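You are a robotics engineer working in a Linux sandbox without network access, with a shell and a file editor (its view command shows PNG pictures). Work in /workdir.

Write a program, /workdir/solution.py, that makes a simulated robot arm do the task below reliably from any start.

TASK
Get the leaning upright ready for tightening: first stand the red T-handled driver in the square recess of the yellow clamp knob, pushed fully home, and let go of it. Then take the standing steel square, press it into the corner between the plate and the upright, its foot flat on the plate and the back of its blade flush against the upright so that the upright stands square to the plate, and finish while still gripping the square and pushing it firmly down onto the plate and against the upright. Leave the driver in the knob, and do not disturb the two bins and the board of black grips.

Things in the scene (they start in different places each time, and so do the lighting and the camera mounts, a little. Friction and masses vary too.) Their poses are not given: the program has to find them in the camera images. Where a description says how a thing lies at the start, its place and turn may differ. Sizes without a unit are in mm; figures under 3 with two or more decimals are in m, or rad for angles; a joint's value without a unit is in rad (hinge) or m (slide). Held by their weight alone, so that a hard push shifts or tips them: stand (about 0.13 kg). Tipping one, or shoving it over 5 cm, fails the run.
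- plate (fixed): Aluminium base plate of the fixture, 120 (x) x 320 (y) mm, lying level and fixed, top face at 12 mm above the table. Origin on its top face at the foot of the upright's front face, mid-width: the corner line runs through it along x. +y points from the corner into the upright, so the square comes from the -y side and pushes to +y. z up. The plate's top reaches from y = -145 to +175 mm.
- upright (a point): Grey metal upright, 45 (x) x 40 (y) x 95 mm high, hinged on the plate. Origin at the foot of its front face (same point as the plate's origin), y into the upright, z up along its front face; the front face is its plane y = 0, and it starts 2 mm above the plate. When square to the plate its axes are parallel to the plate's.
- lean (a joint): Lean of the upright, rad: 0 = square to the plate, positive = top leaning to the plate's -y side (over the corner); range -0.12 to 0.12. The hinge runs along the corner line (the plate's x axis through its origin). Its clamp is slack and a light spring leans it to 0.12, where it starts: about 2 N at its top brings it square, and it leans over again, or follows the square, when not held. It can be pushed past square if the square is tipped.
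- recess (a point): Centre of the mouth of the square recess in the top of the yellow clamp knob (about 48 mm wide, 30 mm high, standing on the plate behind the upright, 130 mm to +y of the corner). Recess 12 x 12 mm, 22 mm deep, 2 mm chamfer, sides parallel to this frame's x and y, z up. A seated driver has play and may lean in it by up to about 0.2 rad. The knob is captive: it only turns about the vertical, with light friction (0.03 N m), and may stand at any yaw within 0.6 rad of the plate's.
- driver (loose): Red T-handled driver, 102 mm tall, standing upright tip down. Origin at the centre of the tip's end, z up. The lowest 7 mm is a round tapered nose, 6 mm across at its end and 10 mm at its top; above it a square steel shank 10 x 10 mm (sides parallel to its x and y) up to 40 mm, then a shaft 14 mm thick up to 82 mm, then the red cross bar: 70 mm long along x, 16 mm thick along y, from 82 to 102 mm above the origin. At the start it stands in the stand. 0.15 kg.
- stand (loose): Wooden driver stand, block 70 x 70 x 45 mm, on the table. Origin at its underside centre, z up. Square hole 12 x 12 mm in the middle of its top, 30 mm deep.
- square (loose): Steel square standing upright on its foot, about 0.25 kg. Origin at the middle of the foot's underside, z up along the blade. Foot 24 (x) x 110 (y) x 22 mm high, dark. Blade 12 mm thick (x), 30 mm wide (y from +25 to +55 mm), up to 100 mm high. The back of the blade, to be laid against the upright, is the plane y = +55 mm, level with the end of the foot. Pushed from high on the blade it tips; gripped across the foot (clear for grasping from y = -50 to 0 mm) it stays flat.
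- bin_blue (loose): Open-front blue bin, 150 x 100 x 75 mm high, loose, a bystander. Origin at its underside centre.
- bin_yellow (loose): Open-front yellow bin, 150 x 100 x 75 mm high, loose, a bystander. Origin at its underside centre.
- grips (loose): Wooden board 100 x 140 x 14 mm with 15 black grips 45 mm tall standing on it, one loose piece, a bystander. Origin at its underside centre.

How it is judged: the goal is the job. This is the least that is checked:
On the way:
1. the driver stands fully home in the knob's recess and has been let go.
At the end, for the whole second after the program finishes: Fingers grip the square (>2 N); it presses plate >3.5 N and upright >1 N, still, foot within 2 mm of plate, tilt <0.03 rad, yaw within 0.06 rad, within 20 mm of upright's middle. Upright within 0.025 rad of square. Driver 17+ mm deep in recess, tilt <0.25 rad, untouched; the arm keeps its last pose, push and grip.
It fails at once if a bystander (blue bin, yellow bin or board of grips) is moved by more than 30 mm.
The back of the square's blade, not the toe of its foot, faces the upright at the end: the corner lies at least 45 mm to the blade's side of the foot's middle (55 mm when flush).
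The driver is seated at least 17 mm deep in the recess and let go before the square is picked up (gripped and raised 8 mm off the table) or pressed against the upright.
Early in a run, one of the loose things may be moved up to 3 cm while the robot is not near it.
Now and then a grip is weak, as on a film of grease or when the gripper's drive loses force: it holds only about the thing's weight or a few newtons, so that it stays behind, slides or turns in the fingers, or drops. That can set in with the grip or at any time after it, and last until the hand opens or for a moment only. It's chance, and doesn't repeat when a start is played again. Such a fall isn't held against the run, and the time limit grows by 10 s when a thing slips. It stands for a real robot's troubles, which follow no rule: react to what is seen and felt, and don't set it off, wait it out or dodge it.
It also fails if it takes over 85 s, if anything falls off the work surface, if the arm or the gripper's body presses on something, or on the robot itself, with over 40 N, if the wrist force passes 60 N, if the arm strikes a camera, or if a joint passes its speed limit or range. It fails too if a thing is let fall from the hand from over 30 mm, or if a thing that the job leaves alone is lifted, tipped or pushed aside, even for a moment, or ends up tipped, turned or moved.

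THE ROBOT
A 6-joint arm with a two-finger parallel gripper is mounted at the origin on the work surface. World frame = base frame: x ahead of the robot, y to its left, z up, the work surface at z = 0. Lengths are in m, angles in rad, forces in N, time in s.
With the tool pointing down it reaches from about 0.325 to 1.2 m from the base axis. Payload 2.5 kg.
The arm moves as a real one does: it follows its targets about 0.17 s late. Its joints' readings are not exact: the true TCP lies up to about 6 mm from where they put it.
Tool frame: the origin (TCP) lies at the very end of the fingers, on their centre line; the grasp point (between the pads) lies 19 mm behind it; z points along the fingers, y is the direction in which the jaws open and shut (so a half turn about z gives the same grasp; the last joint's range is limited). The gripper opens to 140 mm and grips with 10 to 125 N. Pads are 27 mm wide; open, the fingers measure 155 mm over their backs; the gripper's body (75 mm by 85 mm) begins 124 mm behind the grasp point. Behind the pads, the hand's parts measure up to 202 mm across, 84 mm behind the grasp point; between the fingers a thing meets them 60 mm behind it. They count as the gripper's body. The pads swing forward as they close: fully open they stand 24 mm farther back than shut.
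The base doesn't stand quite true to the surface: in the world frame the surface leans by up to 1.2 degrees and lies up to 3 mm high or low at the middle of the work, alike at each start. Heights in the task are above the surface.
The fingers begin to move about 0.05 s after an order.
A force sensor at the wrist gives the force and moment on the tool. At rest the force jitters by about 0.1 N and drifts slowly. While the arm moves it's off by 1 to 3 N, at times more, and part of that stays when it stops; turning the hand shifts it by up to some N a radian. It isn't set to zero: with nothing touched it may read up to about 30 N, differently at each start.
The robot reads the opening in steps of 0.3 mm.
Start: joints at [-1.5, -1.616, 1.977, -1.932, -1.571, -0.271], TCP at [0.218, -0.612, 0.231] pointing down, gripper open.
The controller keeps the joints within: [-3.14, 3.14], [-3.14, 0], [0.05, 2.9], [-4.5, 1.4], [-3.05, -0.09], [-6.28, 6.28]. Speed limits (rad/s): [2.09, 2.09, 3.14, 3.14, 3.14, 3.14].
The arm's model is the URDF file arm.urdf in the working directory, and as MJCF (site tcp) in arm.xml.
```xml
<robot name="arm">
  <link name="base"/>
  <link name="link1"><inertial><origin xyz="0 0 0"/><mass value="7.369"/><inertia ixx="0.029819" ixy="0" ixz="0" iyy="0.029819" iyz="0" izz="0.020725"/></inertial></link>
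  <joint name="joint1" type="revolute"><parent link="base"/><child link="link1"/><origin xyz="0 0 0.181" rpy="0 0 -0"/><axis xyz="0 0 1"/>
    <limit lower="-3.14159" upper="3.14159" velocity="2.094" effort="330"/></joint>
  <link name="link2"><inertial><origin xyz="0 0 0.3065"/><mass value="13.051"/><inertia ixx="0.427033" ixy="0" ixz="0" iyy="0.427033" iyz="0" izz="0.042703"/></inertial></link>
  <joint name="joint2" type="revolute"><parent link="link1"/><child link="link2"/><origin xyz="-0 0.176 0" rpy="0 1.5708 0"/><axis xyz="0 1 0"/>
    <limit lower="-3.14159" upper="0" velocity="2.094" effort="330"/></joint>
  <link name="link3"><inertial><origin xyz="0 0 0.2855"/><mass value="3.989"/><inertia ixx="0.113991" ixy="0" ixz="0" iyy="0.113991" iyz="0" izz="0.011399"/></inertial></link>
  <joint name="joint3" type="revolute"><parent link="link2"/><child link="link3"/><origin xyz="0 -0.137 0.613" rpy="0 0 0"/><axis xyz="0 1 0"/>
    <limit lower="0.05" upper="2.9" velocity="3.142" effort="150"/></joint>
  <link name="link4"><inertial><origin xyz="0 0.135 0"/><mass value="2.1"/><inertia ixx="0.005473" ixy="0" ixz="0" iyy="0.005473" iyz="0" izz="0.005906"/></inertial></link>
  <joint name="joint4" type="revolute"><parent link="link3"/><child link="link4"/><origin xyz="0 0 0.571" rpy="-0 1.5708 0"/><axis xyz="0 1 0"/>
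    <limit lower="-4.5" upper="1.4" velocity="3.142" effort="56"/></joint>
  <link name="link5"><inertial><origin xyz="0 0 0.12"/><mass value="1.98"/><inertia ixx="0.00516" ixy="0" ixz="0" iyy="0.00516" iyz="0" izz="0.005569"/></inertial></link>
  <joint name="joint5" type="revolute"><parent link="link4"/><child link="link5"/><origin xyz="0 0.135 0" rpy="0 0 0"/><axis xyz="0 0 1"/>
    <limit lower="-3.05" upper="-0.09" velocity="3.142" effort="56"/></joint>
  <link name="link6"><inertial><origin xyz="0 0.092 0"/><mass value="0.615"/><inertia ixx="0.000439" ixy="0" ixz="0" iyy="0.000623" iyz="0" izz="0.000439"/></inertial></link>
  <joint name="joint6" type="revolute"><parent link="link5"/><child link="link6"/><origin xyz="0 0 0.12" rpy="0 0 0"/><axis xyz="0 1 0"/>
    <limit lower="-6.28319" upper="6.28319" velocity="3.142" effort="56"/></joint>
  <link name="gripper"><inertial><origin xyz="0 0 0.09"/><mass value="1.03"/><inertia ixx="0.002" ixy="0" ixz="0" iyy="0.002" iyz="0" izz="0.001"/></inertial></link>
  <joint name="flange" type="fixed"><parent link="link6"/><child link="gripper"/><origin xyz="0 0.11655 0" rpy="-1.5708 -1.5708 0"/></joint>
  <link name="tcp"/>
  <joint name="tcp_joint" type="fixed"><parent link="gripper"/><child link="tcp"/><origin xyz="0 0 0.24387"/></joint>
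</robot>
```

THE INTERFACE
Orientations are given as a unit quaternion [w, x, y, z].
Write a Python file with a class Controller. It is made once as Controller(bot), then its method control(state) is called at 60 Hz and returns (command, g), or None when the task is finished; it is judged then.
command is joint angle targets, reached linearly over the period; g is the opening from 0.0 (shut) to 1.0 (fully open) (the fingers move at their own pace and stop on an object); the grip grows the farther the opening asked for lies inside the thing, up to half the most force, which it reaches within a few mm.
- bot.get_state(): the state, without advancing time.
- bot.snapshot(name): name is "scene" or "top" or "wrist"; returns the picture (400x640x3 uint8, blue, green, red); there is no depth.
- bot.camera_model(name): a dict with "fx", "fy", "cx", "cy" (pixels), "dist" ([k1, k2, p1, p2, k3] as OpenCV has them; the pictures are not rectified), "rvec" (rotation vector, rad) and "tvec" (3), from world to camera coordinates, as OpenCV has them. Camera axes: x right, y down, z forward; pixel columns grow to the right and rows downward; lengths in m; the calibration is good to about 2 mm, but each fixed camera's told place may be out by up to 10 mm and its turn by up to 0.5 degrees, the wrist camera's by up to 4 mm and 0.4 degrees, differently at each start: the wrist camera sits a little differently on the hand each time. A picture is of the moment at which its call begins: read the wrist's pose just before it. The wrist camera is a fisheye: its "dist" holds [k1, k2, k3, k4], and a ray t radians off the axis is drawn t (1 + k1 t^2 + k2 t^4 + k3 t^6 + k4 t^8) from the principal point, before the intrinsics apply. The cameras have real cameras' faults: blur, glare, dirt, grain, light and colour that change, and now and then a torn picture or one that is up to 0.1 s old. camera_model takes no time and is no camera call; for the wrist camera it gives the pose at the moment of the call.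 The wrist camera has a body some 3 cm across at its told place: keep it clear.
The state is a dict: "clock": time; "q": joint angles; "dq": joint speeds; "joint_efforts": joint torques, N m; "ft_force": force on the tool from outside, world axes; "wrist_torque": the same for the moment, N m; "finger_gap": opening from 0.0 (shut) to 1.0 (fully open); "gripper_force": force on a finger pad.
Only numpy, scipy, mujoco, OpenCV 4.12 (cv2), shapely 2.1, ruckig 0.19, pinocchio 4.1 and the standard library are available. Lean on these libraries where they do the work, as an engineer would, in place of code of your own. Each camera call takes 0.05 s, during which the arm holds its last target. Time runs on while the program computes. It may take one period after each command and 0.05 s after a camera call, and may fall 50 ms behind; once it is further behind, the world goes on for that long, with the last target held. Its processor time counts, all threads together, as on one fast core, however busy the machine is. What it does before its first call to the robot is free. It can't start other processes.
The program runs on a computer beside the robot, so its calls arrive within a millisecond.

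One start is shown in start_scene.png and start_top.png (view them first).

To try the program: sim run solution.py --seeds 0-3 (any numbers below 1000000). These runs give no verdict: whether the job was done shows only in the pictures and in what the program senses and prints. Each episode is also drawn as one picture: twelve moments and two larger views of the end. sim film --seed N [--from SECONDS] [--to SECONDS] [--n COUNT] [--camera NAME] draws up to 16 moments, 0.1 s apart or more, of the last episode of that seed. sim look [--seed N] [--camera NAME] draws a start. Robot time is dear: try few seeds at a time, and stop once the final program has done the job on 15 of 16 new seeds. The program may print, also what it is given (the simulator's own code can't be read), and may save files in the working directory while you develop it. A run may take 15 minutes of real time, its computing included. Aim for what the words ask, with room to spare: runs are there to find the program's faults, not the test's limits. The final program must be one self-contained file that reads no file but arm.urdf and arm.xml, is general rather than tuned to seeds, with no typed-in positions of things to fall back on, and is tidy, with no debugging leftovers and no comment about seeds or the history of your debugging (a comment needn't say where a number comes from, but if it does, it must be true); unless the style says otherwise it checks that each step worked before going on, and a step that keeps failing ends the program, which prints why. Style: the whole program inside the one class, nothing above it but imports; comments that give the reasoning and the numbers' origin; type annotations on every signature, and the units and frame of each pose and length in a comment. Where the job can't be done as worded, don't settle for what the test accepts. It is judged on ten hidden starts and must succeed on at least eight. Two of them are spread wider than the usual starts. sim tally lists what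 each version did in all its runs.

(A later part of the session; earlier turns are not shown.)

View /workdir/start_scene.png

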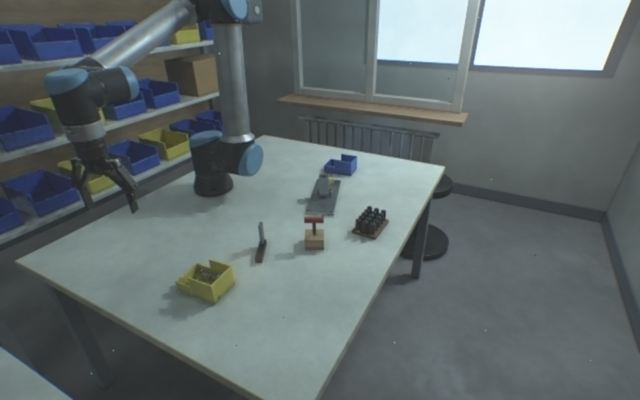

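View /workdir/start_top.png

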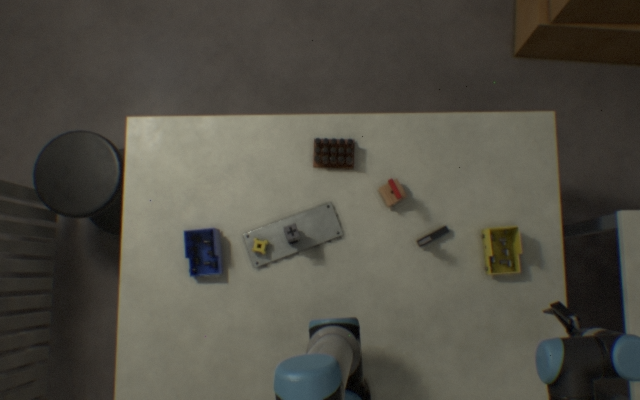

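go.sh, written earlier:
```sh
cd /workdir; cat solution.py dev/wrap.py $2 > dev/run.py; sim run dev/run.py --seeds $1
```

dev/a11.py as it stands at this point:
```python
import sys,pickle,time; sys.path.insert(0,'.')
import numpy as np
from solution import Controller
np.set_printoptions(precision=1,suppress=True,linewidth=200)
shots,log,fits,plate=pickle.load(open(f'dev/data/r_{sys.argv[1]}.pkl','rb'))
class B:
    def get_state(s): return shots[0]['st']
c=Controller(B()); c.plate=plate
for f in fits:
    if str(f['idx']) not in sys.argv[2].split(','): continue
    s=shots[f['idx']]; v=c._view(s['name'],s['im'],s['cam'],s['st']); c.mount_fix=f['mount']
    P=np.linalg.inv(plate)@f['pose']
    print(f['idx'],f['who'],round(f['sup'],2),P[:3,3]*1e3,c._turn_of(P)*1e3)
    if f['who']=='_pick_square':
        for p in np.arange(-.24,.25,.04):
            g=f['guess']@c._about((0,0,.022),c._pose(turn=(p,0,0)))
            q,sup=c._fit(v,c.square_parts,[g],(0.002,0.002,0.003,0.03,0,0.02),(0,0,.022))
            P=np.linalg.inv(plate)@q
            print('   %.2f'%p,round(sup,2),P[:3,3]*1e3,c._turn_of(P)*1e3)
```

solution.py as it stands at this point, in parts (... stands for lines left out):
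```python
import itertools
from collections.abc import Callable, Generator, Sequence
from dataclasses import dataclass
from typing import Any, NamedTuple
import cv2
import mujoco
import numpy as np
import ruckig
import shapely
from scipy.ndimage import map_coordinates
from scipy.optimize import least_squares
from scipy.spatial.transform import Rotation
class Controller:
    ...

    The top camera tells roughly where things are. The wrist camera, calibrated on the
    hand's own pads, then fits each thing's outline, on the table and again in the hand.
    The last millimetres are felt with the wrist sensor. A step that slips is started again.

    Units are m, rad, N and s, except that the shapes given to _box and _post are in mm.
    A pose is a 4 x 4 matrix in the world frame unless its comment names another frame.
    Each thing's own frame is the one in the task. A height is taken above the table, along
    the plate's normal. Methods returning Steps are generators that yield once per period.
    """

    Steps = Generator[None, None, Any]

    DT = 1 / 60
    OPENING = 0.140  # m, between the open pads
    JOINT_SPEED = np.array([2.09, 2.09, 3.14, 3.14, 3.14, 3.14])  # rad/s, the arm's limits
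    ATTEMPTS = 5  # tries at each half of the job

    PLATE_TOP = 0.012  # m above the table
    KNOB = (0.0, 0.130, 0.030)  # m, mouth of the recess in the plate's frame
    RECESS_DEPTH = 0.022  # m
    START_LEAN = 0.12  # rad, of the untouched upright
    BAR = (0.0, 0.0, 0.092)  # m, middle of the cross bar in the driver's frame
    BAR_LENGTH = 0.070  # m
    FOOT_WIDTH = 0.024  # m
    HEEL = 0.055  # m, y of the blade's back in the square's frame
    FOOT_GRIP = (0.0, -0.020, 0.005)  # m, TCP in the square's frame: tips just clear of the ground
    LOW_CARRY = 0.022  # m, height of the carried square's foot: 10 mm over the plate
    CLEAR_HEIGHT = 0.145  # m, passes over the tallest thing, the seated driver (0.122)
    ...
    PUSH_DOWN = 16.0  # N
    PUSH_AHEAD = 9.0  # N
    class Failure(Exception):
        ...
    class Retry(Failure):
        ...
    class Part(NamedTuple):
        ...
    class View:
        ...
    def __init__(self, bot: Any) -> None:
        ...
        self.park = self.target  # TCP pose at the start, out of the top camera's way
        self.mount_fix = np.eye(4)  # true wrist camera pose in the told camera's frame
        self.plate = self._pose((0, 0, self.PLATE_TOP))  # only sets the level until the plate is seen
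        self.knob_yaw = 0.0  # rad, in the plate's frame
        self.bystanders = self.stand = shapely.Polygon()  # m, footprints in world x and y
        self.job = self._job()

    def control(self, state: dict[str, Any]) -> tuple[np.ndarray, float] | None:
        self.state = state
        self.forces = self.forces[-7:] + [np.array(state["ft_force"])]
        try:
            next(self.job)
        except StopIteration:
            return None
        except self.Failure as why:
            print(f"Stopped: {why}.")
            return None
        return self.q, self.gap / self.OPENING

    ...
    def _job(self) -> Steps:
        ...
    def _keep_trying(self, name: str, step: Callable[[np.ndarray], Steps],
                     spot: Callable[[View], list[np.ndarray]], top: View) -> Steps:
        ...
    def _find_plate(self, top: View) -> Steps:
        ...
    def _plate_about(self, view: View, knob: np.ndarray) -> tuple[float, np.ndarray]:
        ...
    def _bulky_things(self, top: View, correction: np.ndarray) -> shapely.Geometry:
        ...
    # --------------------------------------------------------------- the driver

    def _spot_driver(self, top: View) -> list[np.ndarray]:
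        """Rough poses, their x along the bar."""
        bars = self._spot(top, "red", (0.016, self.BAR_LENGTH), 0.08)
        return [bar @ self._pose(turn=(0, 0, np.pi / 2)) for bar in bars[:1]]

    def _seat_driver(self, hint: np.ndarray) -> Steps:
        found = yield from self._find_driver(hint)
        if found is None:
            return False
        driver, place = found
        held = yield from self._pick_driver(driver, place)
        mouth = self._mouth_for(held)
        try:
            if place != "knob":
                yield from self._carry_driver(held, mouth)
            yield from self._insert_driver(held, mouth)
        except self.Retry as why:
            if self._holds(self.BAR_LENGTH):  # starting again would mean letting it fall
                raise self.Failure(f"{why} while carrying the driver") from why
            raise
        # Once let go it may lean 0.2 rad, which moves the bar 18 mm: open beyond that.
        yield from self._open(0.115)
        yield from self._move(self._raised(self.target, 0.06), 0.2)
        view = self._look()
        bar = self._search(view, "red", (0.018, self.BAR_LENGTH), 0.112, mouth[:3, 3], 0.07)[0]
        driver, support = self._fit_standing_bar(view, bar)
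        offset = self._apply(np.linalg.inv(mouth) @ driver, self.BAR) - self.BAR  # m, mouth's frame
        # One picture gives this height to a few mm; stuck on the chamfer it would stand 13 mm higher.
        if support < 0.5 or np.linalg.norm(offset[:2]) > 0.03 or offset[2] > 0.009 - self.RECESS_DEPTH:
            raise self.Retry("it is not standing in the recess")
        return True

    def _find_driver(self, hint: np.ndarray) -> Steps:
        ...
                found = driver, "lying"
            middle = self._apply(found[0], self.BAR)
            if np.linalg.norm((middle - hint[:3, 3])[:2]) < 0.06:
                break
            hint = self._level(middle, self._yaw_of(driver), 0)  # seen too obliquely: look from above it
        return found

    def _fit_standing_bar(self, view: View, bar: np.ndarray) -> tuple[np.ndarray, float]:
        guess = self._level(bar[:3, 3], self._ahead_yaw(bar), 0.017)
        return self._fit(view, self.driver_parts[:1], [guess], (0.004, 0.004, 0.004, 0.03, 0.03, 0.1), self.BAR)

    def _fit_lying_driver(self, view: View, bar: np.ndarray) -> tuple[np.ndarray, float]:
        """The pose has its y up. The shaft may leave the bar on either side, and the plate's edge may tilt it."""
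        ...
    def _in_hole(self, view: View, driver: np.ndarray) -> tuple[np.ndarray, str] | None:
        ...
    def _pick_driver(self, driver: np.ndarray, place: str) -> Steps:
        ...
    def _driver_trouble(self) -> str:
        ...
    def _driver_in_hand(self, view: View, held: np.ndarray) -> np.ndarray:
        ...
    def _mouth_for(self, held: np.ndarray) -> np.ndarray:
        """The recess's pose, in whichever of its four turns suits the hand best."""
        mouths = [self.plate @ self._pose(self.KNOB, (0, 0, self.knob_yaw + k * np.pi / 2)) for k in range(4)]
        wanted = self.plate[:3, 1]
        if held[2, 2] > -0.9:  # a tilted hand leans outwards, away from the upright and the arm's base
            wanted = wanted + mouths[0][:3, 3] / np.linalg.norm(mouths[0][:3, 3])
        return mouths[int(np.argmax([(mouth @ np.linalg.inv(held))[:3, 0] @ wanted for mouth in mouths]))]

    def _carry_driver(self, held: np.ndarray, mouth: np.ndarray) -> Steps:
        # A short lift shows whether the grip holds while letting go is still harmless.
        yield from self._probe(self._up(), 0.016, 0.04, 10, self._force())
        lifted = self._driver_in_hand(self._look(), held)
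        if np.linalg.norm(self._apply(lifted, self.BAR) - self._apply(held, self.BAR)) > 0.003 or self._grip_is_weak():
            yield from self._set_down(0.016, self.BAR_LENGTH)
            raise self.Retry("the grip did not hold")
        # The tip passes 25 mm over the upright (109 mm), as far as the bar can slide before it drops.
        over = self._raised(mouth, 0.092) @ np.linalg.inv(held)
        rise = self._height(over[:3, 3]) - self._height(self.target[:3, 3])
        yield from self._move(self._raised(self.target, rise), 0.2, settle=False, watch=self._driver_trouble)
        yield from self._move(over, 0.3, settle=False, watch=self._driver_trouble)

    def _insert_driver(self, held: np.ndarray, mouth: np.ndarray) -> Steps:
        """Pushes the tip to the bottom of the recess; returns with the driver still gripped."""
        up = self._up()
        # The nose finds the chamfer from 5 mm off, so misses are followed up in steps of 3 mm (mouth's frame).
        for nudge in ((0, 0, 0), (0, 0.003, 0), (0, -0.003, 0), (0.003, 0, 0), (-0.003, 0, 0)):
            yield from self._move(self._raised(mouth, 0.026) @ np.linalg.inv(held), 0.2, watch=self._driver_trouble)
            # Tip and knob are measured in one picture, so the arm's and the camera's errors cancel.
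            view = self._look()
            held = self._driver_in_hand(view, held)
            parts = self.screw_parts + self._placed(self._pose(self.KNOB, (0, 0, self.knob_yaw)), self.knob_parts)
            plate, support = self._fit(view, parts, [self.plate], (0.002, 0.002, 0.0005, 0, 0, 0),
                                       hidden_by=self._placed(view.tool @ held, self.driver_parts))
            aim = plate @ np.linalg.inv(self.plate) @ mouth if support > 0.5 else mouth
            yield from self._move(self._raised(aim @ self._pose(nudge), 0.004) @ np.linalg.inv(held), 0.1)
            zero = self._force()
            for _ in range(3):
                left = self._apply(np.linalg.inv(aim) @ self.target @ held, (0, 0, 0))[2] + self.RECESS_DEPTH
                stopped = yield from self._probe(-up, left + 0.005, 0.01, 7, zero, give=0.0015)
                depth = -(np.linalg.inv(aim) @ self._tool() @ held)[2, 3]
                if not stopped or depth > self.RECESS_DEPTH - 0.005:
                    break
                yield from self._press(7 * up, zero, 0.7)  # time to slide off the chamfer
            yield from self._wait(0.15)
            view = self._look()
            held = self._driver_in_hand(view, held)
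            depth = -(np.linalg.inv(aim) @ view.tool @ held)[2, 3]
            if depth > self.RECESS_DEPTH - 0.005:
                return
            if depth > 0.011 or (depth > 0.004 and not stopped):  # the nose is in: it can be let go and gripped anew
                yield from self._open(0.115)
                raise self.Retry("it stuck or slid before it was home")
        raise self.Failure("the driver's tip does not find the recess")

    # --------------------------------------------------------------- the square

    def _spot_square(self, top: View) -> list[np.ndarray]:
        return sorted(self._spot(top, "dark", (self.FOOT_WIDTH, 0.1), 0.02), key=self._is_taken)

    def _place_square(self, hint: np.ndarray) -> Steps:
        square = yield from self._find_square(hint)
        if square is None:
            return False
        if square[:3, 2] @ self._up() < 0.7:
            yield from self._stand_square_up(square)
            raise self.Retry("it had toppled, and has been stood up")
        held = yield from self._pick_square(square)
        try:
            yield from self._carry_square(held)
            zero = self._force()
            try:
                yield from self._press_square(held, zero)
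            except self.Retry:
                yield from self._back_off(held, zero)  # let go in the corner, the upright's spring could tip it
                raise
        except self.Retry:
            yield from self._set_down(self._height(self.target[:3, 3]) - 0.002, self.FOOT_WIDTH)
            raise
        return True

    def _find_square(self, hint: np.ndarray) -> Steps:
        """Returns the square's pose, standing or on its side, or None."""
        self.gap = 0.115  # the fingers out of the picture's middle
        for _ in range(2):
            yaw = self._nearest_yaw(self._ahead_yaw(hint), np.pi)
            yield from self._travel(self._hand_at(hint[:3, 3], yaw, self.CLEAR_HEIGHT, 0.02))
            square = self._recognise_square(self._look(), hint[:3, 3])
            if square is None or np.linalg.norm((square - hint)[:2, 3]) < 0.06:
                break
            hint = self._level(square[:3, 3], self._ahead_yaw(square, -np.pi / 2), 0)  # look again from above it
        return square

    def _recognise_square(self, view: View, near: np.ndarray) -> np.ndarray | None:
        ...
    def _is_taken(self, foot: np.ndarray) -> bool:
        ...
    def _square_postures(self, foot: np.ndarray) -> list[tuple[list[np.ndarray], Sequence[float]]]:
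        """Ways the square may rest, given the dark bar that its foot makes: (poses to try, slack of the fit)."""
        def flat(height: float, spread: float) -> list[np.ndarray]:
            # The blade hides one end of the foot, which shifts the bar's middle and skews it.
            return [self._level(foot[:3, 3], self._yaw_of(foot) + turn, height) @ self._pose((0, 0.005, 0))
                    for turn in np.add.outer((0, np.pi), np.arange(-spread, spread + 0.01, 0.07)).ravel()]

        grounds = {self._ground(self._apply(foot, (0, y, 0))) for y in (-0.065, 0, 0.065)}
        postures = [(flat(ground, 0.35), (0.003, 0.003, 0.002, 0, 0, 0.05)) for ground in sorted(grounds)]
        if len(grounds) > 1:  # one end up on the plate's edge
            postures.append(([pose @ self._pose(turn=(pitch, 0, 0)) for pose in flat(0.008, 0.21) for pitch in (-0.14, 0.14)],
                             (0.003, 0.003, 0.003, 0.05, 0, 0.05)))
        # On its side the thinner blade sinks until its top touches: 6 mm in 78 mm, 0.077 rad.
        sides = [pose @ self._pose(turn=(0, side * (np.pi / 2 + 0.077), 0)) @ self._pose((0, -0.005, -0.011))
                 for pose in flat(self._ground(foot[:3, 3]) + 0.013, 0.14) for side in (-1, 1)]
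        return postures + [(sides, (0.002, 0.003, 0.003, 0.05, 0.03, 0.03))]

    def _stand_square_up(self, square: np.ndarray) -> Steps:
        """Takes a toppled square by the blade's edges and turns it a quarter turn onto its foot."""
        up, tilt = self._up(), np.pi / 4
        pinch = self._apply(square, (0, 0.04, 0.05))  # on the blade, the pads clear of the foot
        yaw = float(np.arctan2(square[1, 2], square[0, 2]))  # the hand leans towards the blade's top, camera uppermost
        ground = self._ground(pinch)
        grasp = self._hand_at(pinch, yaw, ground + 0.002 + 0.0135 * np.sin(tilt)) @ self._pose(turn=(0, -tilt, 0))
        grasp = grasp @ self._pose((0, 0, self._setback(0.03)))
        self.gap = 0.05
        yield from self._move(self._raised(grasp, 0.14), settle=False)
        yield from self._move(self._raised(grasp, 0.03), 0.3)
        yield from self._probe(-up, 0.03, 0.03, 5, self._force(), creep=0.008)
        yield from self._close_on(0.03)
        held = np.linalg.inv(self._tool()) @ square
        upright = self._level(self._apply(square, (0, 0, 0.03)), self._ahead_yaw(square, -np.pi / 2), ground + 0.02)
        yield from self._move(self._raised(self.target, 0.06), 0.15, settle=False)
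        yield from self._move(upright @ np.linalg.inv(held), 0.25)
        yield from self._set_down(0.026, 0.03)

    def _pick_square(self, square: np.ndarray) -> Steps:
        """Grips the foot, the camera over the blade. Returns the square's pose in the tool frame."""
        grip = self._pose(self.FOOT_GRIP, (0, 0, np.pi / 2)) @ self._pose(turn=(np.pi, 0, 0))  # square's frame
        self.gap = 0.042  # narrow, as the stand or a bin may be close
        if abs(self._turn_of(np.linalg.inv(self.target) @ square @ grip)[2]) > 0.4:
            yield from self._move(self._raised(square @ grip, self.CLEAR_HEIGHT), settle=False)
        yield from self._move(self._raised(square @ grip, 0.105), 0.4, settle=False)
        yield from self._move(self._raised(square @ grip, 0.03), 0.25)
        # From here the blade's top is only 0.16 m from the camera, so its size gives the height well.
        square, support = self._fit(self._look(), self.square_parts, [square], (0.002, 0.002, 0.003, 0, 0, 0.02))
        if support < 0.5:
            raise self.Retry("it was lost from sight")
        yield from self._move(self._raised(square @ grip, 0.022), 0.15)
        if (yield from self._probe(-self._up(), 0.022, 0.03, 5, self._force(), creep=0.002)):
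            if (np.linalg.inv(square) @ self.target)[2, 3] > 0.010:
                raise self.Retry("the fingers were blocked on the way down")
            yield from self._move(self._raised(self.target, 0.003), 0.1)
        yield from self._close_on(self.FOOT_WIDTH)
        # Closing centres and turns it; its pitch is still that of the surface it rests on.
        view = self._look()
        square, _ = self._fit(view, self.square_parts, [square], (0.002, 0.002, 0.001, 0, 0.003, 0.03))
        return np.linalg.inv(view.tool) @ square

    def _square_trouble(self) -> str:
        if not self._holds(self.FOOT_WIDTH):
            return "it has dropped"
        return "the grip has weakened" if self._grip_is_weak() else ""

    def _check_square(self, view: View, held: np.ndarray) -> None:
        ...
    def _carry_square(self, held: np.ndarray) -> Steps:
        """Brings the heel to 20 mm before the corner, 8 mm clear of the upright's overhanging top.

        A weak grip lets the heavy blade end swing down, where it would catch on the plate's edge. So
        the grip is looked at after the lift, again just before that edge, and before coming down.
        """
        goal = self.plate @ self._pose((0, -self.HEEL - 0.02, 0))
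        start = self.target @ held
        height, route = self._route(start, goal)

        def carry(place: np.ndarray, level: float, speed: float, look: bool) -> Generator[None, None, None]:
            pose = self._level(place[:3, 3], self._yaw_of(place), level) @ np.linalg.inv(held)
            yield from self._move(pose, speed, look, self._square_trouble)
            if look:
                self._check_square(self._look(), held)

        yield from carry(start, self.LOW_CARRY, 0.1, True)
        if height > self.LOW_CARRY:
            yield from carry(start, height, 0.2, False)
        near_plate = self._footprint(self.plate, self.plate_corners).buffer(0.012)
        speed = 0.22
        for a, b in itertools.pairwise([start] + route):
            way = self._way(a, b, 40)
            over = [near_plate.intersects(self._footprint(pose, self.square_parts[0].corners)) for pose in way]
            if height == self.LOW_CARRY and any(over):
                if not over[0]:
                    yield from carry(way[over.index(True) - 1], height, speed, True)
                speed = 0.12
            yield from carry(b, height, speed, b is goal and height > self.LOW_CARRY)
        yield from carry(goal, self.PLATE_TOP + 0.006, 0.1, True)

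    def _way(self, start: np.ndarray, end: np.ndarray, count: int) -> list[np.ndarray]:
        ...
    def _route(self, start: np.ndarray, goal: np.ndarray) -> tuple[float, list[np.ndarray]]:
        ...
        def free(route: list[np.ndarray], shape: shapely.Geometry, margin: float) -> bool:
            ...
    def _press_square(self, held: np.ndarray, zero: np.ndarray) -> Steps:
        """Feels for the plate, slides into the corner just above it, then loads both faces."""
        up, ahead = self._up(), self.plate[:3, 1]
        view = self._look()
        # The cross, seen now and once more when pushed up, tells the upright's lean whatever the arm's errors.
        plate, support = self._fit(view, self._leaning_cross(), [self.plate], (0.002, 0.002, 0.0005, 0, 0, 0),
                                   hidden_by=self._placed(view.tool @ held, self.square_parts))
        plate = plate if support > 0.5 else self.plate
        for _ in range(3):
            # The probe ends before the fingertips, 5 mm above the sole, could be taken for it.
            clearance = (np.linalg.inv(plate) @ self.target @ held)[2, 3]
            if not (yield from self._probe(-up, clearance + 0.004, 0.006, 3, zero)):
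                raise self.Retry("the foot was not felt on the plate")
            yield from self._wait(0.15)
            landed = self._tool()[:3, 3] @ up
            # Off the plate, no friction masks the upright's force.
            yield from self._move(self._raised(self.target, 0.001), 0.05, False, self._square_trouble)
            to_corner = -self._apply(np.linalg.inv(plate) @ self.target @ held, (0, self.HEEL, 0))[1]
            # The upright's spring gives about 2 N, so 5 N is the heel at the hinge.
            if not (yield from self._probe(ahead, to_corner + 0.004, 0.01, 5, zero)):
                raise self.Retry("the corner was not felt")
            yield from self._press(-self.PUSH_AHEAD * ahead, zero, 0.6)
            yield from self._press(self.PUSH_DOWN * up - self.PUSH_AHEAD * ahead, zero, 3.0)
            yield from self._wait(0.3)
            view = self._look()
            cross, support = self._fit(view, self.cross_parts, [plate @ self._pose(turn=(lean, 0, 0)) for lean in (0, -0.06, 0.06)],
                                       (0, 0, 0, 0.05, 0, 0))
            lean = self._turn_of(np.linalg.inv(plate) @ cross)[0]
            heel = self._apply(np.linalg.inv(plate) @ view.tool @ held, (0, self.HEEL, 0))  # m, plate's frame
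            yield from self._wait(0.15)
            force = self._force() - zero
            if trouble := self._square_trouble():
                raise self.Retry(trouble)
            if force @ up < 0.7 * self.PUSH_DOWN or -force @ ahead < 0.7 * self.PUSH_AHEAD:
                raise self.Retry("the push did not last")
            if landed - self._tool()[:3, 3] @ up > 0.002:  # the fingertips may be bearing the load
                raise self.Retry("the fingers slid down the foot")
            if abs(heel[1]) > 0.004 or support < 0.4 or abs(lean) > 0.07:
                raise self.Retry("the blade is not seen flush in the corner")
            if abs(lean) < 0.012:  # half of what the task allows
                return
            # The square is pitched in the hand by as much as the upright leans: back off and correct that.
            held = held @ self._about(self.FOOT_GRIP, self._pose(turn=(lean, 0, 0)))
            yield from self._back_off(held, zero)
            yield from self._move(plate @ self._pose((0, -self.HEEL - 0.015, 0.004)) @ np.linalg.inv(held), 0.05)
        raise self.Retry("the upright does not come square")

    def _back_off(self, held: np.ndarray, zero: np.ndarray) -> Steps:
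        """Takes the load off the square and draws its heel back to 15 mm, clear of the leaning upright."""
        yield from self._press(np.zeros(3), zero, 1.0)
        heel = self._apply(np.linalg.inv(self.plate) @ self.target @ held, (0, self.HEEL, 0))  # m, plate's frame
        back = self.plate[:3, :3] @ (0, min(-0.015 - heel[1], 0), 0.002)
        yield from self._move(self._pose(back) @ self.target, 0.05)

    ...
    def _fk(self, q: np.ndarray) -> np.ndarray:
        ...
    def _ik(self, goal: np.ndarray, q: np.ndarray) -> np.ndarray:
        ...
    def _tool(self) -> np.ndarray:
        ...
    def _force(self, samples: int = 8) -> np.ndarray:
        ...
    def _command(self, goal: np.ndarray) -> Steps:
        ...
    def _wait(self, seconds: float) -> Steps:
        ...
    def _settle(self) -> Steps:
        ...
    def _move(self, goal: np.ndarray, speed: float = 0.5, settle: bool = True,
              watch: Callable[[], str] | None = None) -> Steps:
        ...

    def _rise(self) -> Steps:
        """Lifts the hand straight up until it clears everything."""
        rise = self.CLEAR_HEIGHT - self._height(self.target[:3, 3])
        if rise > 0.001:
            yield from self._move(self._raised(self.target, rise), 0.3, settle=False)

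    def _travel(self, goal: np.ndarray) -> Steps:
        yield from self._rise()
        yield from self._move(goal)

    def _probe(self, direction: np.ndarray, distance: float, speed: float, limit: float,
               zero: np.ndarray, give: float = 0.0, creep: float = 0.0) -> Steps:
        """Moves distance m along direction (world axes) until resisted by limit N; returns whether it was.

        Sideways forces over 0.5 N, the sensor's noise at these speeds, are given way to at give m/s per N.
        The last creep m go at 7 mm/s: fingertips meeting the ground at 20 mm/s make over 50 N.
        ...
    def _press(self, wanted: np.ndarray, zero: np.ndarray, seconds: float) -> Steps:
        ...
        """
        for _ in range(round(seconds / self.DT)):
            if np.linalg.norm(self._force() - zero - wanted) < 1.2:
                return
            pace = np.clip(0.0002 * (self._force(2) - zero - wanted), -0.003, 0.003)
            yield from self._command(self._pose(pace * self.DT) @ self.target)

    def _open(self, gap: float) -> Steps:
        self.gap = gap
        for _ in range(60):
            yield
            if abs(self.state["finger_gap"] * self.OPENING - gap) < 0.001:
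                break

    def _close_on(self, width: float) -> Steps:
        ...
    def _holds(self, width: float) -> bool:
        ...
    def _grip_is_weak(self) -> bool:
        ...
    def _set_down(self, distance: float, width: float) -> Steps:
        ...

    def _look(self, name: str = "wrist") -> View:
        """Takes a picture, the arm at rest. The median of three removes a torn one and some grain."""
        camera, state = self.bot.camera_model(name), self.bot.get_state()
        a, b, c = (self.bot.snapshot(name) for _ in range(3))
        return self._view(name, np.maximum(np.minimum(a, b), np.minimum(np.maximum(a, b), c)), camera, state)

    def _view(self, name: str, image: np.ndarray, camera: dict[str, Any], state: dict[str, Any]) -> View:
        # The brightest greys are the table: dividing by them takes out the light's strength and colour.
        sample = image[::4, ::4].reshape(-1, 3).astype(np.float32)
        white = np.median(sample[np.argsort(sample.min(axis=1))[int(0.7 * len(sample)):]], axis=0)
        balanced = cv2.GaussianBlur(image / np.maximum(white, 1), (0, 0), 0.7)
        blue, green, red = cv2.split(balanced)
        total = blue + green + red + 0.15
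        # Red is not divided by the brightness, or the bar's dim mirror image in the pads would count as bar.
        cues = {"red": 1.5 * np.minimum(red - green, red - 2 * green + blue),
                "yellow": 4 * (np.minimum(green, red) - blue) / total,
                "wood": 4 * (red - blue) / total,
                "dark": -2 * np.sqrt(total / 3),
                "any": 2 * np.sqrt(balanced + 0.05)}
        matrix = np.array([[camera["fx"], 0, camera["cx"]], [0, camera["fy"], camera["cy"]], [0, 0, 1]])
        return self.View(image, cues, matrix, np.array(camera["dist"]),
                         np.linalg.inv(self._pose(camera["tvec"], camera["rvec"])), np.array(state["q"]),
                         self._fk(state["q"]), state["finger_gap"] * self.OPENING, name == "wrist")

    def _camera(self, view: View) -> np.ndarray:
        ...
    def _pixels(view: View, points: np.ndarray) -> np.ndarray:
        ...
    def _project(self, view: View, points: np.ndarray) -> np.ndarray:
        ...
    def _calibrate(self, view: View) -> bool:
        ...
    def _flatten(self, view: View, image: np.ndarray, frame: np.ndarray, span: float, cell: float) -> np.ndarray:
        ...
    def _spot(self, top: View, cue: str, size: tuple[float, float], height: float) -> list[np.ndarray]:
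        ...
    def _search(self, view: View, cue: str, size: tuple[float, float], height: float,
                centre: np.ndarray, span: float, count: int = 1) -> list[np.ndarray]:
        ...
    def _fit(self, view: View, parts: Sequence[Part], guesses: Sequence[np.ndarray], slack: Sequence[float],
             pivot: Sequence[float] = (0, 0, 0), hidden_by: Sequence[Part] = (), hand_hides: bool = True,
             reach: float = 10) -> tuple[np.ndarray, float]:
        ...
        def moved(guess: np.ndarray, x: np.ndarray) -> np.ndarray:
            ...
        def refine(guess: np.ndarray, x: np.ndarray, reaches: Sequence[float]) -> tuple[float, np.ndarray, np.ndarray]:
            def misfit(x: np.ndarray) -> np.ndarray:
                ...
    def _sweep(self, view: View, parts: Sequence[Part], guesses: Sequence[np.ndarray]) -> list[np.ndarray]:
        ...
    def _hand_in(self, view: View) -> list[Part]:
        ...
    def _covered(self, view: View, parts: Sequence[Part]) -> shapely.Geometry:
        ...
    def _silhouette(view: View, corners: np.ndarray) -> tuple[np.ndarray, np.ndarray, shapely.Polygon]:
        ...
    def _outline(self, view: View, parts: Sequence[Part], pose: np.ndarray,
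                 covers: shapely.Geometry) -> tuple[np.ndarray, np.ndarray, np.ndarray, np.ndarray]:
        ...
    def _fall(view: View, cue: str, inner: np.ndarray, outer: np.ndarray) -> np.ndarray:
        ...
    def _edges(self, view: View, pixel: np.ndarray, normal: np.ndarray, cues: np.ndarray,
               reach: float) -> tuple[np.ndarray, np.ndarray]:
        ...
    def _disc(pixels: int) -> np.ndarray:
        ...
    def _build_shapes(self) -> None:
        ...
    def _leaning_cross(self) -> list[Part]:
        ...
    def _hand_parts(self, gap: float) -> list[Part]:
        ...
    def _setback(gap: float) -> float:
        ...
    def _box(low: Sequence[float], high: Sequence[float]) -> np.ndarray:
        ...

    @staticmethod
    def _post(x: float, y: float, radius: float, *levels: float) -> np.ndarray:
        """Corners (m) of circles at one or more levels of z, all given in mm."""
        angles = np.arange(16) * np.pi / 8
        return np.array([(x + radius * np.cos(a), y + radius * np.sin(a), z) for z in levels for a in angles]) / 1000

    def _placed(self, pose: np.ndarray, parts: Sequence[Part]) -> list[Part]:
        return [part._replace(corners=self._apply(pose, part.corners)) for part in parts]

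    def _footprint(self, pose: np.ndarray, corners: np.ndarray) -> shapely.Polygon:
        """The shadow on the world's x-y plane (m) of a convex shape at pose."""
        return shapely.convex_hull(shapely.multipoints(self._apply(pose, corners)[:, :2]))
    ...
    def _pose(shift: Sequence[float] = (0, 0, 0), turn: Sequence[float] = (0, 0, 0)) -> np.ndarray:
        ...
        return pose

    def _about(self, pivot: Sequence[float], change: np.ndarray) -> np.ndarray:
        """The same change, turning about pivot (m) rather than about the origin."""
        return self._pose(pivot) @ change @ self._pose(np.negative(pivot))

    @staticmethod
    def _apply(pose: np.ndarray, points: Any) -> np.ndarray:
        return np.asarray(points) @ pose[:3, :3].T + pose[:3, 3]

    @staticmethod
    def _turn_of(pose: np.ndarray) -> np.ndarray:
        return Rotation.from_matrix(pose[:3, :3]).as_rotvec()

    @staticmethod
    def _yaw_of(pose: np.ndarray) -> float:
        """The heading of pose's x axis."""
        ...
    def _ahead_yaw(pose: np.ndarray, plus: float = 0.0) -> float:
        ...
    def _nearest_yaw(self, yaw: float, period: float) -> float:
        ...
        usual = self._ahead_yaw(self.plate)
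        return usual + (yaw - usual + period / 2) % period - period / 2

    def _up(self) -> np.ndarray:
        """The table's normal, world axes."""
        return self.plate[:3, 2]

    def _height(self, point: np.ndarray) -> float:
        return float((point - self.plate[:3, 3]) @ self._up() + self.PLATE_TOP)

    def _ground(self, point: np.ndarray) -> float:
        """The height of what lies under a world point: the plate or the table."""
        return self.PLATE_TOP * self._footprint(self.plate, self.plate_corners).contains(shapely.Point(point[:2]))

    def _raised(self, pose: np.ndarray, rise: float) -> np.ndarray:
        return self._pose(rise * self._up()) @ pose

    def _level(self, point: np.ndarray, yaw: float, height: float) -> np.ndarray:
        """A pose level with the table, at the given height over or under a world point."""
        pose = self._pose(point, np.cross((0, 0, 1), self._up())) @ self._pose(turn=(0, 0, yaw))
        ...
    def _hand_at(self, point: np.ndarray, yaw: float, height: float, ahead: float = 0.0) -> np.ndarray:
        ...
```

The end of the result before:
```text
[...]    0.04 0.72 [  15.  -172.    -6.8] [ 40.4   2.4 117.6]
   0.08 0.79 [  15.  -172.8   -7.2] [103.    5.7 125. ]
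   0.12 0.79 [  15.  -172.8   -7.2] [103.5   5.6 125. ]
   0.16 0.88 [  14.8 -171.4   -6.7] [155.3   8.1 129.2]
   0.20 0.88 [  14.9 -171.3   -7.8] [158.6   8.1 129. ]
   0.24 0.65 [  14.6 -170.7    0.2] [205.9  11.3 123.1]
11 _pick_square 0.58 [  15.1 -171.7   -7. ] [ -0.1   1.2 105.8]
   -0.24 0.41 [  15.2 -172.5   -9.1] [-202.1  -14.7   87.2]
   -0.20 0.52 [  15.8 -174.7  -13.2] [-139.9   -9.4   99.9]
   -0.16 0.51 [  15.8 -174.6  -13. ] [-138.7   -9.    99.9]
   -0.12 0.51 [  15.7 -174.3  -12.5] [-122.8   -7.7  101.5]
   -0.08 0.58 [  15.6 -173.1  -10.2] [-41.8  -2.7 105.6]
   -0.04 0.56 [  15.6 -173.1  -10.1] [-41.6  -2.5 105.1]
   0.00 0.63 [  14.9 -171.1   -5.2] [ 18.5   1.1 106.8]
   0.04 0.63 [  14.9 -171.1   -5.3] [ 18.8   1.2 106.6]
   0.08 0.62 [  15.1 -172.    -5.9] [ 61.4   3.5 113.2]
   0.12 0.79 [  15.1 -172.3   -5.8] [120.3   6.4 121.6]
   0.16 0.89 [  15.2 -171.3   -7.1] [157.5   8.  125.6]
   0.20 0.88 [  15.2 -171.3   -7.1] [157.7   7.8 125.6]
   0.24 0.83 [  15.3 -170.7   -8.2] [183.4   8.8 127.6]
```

```bash
cd /workdir && python3 - <<'E'
s=open('solution.py').read()
def rep(a,b):
    global s
    assert s.count(a)==1,(s.count(a),a)
    s=s.replace(a,b)
rep('''        if len(grounds) > 1:  # one end up on the plate's edge
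            postures.append(([pose @ self._pose(turn=(pitch, 0, 0)) for pose in flat(0.008, 0.21) for pitch in (-0.14, 0.14)],
                             (0.003, 0.003, 0.003, 0.05, 0, 0.05)))
''','')
rep('''        grounds = {self._ground(self._apply(foot, (0, y, 0))) for y in (-0.065, 0, 0.065)}
        postures = [(flat(ground, 0.35), (0.003, 0.003, 0.002, 0, 0, 0.05)) for ground in sorted(grounds)]
''','''        postures = [(flat(ground, 0.35), (0.003, 0.003, 0.002, 0, 0, 0.05)) for ground in self._grounds_under(foot)]
''')
rep('''    def _stand_square_up(''','''    def _grounds_under(self, foot: np.ndarray) -> list[float]:
        """The heights of what the foot may rest on: two if it lies at the plate's edge."""
        return sorted({self._ground(self._apply(foot, (0, y, 0))) for y in (-0.06, 0, 0.06)})

    def _stand_square_up(''')
rep('''        square, support = self._fit(self._look(), self.square_parts, [square], (0.002, 0.002, 0.003, 0, 0, 0.02))
''','''        guesses, pitch_slack = [square], 0.0
        if len(self._grounds_under(square)) > 1:
            # Either end may be up on the plate's edge, which pitches it by at least 12 mm in 110 mm.
            astride, pitch_slack = self._level(square[:3, 3], self._yaw_of(square), 0.006), 0.03
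            guesses += [astride @ self._pose(turn=(pitch, 0, 0)) for pitch in (-0.27, -0.22, -0.17, -0.12, 0.12, 0.15, 0.18)]
        square, support = self._fit(self._look(), self.square_parts, guesses, (0.002, 0.002, 0.003, pitch_slack, 0, 0.02))
''')
open('solution.py','w').write(s)
E
cat > dev/a12.py <<'E'
exec(open('dev/a11.py').read().split('for f in fits')[0])
for f in fits:
    if f['idx']!=10: continue
    s=shots[f['idx']]; v=c._view(s['name'],s['im'],s['cam'],s['st']); c.mount_fix=f['mount']
    for h in (0.002,0.0114):
      sq=c._level(f['guess'][:3,3],c._yaw_of(f['guess']),h); a=c._level(sq[:3,3],c._yaw_of(sq),0.006)
      q,sup=c._fit(v,c.square_parts,[sq]+[a@c._pose(turn=(p,0,0)) for p in (-0.27, -0.22, -0.17, -0.12, 0.12, 0.15, 0.18)],(0.002,0.002,0.003,0.03,0,0.02))
      P=np.linalg.inv(plate)@q; print(c._grounds_under(sq),round(sup,2),P[:3,3]*1e3,c._turn_of(P)*1e3)
E
python3 dev/a12.py 4853
sed -i '/if s.dropped: held/d; /def _check_square/,+1d' dev/fC.py; bash dev/go.sh 16 dev/fC.py
```

```text
[0.0, 0.012] 0.82 [  14.8 -171.5   -5.8] [152.    8.1 129.8]
[0.0, 0.012] 0.82 [  14.8 -171.5   -5.8] [152.    8.1 129.8]
seed 16: ran (42.7 s, 1.23 s of it while the program computed)
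  peaks (forces smoothed over 0.04 s; joint_speed as a share of its limit): {'wrist_N': 16.72, 'joint_speed': 0.52}
  printed:
    tag 4853
     route 0.022 2 0.14s
     drop 17.2
     t17.3 weak 25
    pressing the square home: the grip has weakened
     route 0.022 1 0.04s
    Done: the driver is seated and the square is pressed into the corner.
    tag 4853 t 41.4 lean -0.0018 F [-0.9 -9.  15.5] up [ -4.6 -14.9 999.9] minsup []
seed 16 drawn, picture: /workdir/pics/film_22_16.png
1 run
```

```bash
cd /workdir && cat > dev/lint.py <<'E'
import ast
src=open('solution.py').read(); t=ast.parse(src)
print([type(n).__name__ for n in t.body])
names={n.attr for n in ast.walk(t) if isinstance(n,ast.Attribute)}|{n.id for n in ast.walk(t) if isinstance(n,ast.Name)}
for n in ast.walk(t):
    if isinstance(n,ast.Lambda): print('lambda',n.lineno)
    if isinstance(n,ast.FunctionDef):
        if n.returns is None or any(a.annotation is None and a.arg!='self' for a in n.args.args): print('UNANNOTATED',n.name)
        if not ast.get_docstring(n): print('nodoc',n.name,n.lineno)
        if n.name not in names and n.name not in('control','__init__'): print('UNUSED',n.name)
    if isinstance(n,(ast.Import,ast.ImportFrom)):
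        for a in n.names:
            if (a.asname or a.name) not in names: print('UNUSED import',a.name)
L=src.splitlines(); print(len(L),[(i+1,len(l)) for i,l in enumerate(L) if len(l)>120])
E
python3 dev/lint.py; awk 'length>120{print NR": "$0}' solution.py
```

```text
['Import', 'ImportFrom', 'ImportFrom', 'ImportFrom', 'Import', 'Import', 'Import', 'Import', 'Import', 'ImportFrom', 'ImportFrom', 'ImportFrom', 'ClassDef']
nodoc __init__ 80
nodoc control 98
nodoc _job 112
nodoc _seat_driver 201
nodoc _fit_standing_bar 249
nodoc _carry_driver 330
nodoc _spot_square 378
nodoc _place_square 381
nodoc _square_trouble 499
nodoc _wait 680
nodoc _travel 729
nodoc _open 766
nodoc _view 808
nodoc _disc 1037
nodoc _placed 1094
nodoc _apply 1115
nodoc _turn_of 1119
nodoc _height 1141
nodoc _raised 1148
nodoc flat 437
nodoc carry 526
nodoc free 571
nodoc moved 918
nodoc refine 922
nodoc misfit 923
1158 [(266, 123), (317, 124), (484, 125), (485, 122), (508, 122), (610, 132), (711, 124), (844, 124), (868, 134), (892, 127), (902, 121)]
266:                                        (0.004, 0.004, 0.001, 0, 0, 0.1), hidden_by=self._placed(driver, self.driver_parts))
317:             seen, support = self._fit(view, self.driver_parts, guesses, (0.0007, 0.0004, 0.004, 0.08, 0.01, 0.01), self.BAR)
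484:             guesses += [astride @ self._pose(turn=(pitch, 0, 0)) for pitch in (-0.27, -0.22, -0.17, -0.12, 0.12, 0.15, 0.18)]
485:         square, support = self._fit(self._look(), self.square_parts, guesses, (0.002, 0.002, 0.003, pitch_slack, 0, 0.02))
508:         seen, support = self._fit(view, self.square_parts, [view.tool @ held], (0.0005, 0.002, 0.002, 0.03, 0.005, 0.005),
610:             cross, support = self._fit(view, self.cross_parts, [plate @ self._pose(turn=(lean, 0, 0)) for lean in (0, -0.06, 0.06)],
711:             # Moving and turning upset the sensor by several N; 18 N is a collision. The order goes back to the arm's place.
844:         seen, support = self._fit(view, self._hand_parts(view.gap), [view.tool], (0.003, 0.003, 0.003, 0.001, 0.001, 0.004),
868:                 if 0.3 < np.linalg.norm(pose[:2, 3]) < 1.1 and not shapely.contains_xy(arm, self._project(top, pose[None, :3, 3]))[0]]
892:             beside = [np.roll(sides, across, 1), np.roll(sides, -across, 1), np.roll(ends, along, 0), np.roll(ends, -along, 0)]
902:             found.append(frame @ self._pose(((u - middle[0]) * cell, (v - middle[1]) * cell, 0), (0, 0, best_yaw[v, u])))
```

```bash
cd /workdir && python3 - <<'E'
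s=open('solution.py').read()
def rep(a,b):
    global s
    assert s.count(a)==1,(s.count(a),a)
    s=s.replace(a,b)
def doc(sig,text,indent=8):
    rep(sig+'\n',sig+'\n'+' '*indent+'"""'+text+'"""\n')
rep('''        self.gap = 0.115  # the fingers out of the picture's middle
''','')
rep('''    def _travel(self, goal: np.ndarray) -> Steps:
        yield from self._rise()
''','''    def _travel(self, goal: np.ndarray) -> Steps:
        """Takes the empty hand over everything to the TCP pose goal."""
        yield from self._rise()
        self.gap = max(self.gap, 0.115)  # m, the fingers out of the picture's middle
''')
doc('    def control(self, state: dict[str, Any]) -> tuple[np.ndarray, float] | None:','Advances the job by one period: (joint targets in rad, opening from 0 to 1), or None at its end.')
doc('    def _seat_driver(self, hint: np.ndarray) -> Steps:',"One try at the first half, from the driver's rough pose; returns False if it is not there.")
doc('    def _fit_standing_bar(self, view: View, bar: np.ndarray) -> tuple[np.ndarray, float]:',"The driver's pose from its bar's. Its tip is 15 mm high in the stand and 20 mm in the knob.")
doc('    def _carry_driver(self, held: np.ndarray, mouth: np.ndarray) -> Steps:',"Brings the driver (held: its pose in the tool frame) over mouth, the recess's pose.")
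doc('    def _spot_square(self, top: View) -> list[np.ndarray]:','Rough poses, likeliest first, their y along the foot.')
doc('    def _place_square(self, hint: np.ndarray) -> Steps:',"One try at the second half, from the square's rough pose; returns False if it is not there.")
doc('    def _square_trouble(self) -> str:','The square is carried low, so it can be set down and gripped anew at the first sign of a slip.')
doc('    def _open(self, gap: float) -> Steps:','Opens the fingers to gap m and waits for them, for at most a second.')
doc('    def _view(self, name: str, image: np.ndarray, camera: dict[str, Any], state: dict[str, Any]) -> View:','Makes the cues: pictures in which a thing of one colour is bright and all else is dim.')
doc('    def _placed(self, pose: np.ndarray, parts: Sequence[Part]) -> list[Part]:','The same parts in the frame in which pose is given.')
doc('    def _apply(pose: np.ndarray, points: Any) -> np.ndarray:',"Takes points (m) from pose's own frame to the frame in which pose is given.")
doc('    def _turn_of(pose: np.ndarray) -> np.ndarray:',"Pose's rotation vector (rad).")
doc('    def _height(self, point: np.ndarray) -> float:','m above the table, of a world point.')
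doc('    def _raised(self, pose: np.ndarray, rise: float) -> np.ndarray:',"The same pose, rise m farther along the table's normal.")
rep('''        """Pushes the tip to the bottom of the recess; returns with the driver still gripped."""''',
'''        """Pushes the tip to the bottom of the recess; returns with the driver still gripped.

        held is the driver's pose in the tool frame, mouth the recess's pose.
        """''')
rep('''        """The recess's pose, in whichever of its four turns suits the hand best."""''',
'''        """The recess's pose, in whichever of its four turns suits the driver as held (tool frame)."""''')
rep('''        """Feels for the plate, slides into the corner just above it, then loads both faces."""''',
'''        """Feels for the plate, slides into the corner just above it, then loads both faces.

        held is the square's pose in the tool frame, zero the wrist's force (N, world axes) with it hanging free.
        """''')
rep('''        """Takes the load off the square and draws its heel back to 15 mm, clear of the leaning upright."""''',
'''        """Eases the push and draws the square (held, tool frame) 15 mm out, clear of the leaning upright."""''')
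rep('''        """Brings the heel to 20 mm before the corner, 8 mm clear of the upright's overhanging top.
''','''        """Brings the square (held, tool frame) to 20 mm before the corner, 8 mm clear of the upright's top.
''')
rep('''                                       (0.004, 0.004, 0.001, 0, 0, 0.1), hidden_by=self._placed(driver, self.driver_parts))''',
'''                                       (0.004, 0.004, 0.001, 0, 0, 0.1),
                                       hidden_by=self._placed(driver, self.driver_parts))''')
rep('''self._fit(view, self.driver_parts, guesses, (0.0007, 0.0004, 0.004, 0.08, 0.01, 0.01), self.BAR)''',
'''self._fit(view, self.driver_parts, guesses,
                                      (0.0007, 0.0004, 0.004, 0.08, 0.01, 0.01), self.BAR)''')
rep('''            guesses += [astride @ self._pose(turn=(pitch, 0, 0)) for pitch in (-0.27, -0.22, -0.17, -0.12, 0.12, 0.15, 0.18)]
        square, support = self._fit(self._look(), self.square_parts, guesses, (0.002, 0.002, 0.003, pitch_slack, 0, 0.02))''',
'''            guesses += [astride @ self._pose(turn=(pitch, 0, 0))
                        for pitch in (-0.27, -0.22, -0.17, -0.12, 0.12, 0.15, 0.18)]
        square, support = self._fit(self._look(), self.square_parts, guesses,
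                                    (0.002, 0.002, 0.003, pitch_slack, 0, 0.02))''')
rep('''[view.tool @ held], (0.0005, 0.002, 0.002, 0.03, 0.005, 0.005),
                                  self.FOOT_GRIP)''','''[view.tool @ held],
                                  (0.0005, 0.002, 0.002, 0.03, 0.005, 0.005), self.FOOT_GRIP)''')
rep('''            cross, support = self._fit(view, self.cross_parts, [plate @ self._pose(turn=(lean, 0, 0)) for lean in (0, -0.06, 0.06)],
                                       (0, 0, 0, 0.05, 0, 0))''','''            leans = [plate @ self._pose(turn=(angle, 0, 0)) for angle in (0, -0.06, 0.06)]
            cross, support = self._fit(view, self.cross_parts, leans, (0, 0, 0, 0.05, 0, 0))''')
rep('''is a collision. The order goes back to the arm's place.
            hit = np.linalg.norm(self._force(1) - zero) > 18
            if hit:
''','''is a collision.
            hit = np.linalg.norm(self._force(1) - zero) > 18
            if hit:  # the order, which runs ahead of the arm, goes back to where the arm is
''')
rep('''[view.tool], (0.003, 0.003, 0.003, 0.001, 0.001, 0.004),
                                  self._apply(np.linalg.inv(view.tool), camera[:3, 3]), hand_hides=False, reach=14)''',
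'''[view.tool],
                                  (0.003, 0.003, 0.003, 0.001, 0.001, 0.004),
                                  self._apply(np.linalg.inv(view.tool), camera[:3, 3]), hand_hides=False, reach=14)''')
rep('''                if 0.3 < np.linalg.norm(pose[:2, 3]) < 1.1 and not shapely''','''                if 0.3 < np.linalg.norm(pose[:2, 3]) < 1.1
                and not shapely''')
rep('''np.roll(sides, -across, 1), np.roll(ends''','''np.roll(sides, -across, 1),
                      np.roll(ends''')
rep('''            found.append(frame @ self._pose(((u - middle[0]) * cell, (v - middle[1]) * cell, 0), (0, 0, best_yaw[v, u])))''',
'''            shift = ((u - middle[0]) * cell, (v - middle[1]) * cell, 0)  # m, in frame
            found.append(frame @ self._pose(shift, (0, 0, best_yaw[v, u])))''')
rep('''    Each thing's own frame is the one in the task. A height is taken above the table, along
    the plate's normal. Methods returning Steps are generators that yield once per period.
''','''    Each thing's own frame is the one in the task. A height is taken above the table, along
    the plate's normal. Methods returning Steps are generators that yield once per period.
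    A fit's support is the share of the outline found on edges: mostly over 0.7 for the
    right thing in the right place, and under 0.6 for a wrong one.
''')
open('solution.py','w').write(s)
E
python3 dev/lint.py; md5sum solution.py; sim run solution.py --seeds 20-23
```

```text
['Import', 'ImportFrom', 'ImportFrom', 'ImportFrom', 'Import', 'Import', 'Import', 'Import', 'Import', 'ImportFrom', 'ImportFrom', 'ImportFrom', 'ClassDef']
nodoc __init__ 82
nodoc _job 115
nodoc _wait 698
nodoc _disc 1063
nodoc flat 449
nodoc carry 541
nodoc free 586
nodoc moved 944
nodoc refine 948
nodoc misfit 949
1189 []
8a9957bd09cc78fd89522c7b10d1b4da  solution.py
seed 20: ran (42.31 s, 0.74 s of it while the program computed)
  peaks (forces smoothed over 0.04 s; joint_speed as a share of its limit): {'wrist_N': 16.23, 'joint_speed': 0.57}
  printed:
    Done: the driver is seated and the square is pressed into the corner.
seed 21: ran (41.16 s, 0.66 s of it while the program computed)
  peaks (forces smoothed over 0.04 s; joint_speed as a share of its limit): {'wrist_N': 16.91, 'joint_speed': 0.54}
  printed:
    Done: the driver is seated and the square is pressed into the corner.
seed 22: ran (41.43 s, 0.72 s of it while the program computed)
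  peaks (forces smoothed over 0.04 s; joint_speed as a share of its limit): {'wrist_N': 16.38, 'joint_speed': 0.65}
  printed:
    Done: the driver is seated and the square is pressed into the corner.
seed 23: ran (41.23 s, 0.72 s of it while the program computed)
  peaks (forces smoothed over 0.04 s; joint_speed as a share of its limit): {'wrist_N': 16.28, 'joint_speed': 0.57}
  printed:
    Done: the driver is seated and the square is pressed into the corner.
seed 20 drawn, picture: /workdir/pics/film_26_20.png
seed 21 drawn, picture: /workdir/pics/film_26_21.png
seed 22 drawn, picture: /workdir/pics/film_26_22.png
seed 23 drawn, picture: /workdir/pics/film_26_23.png
4 run
```

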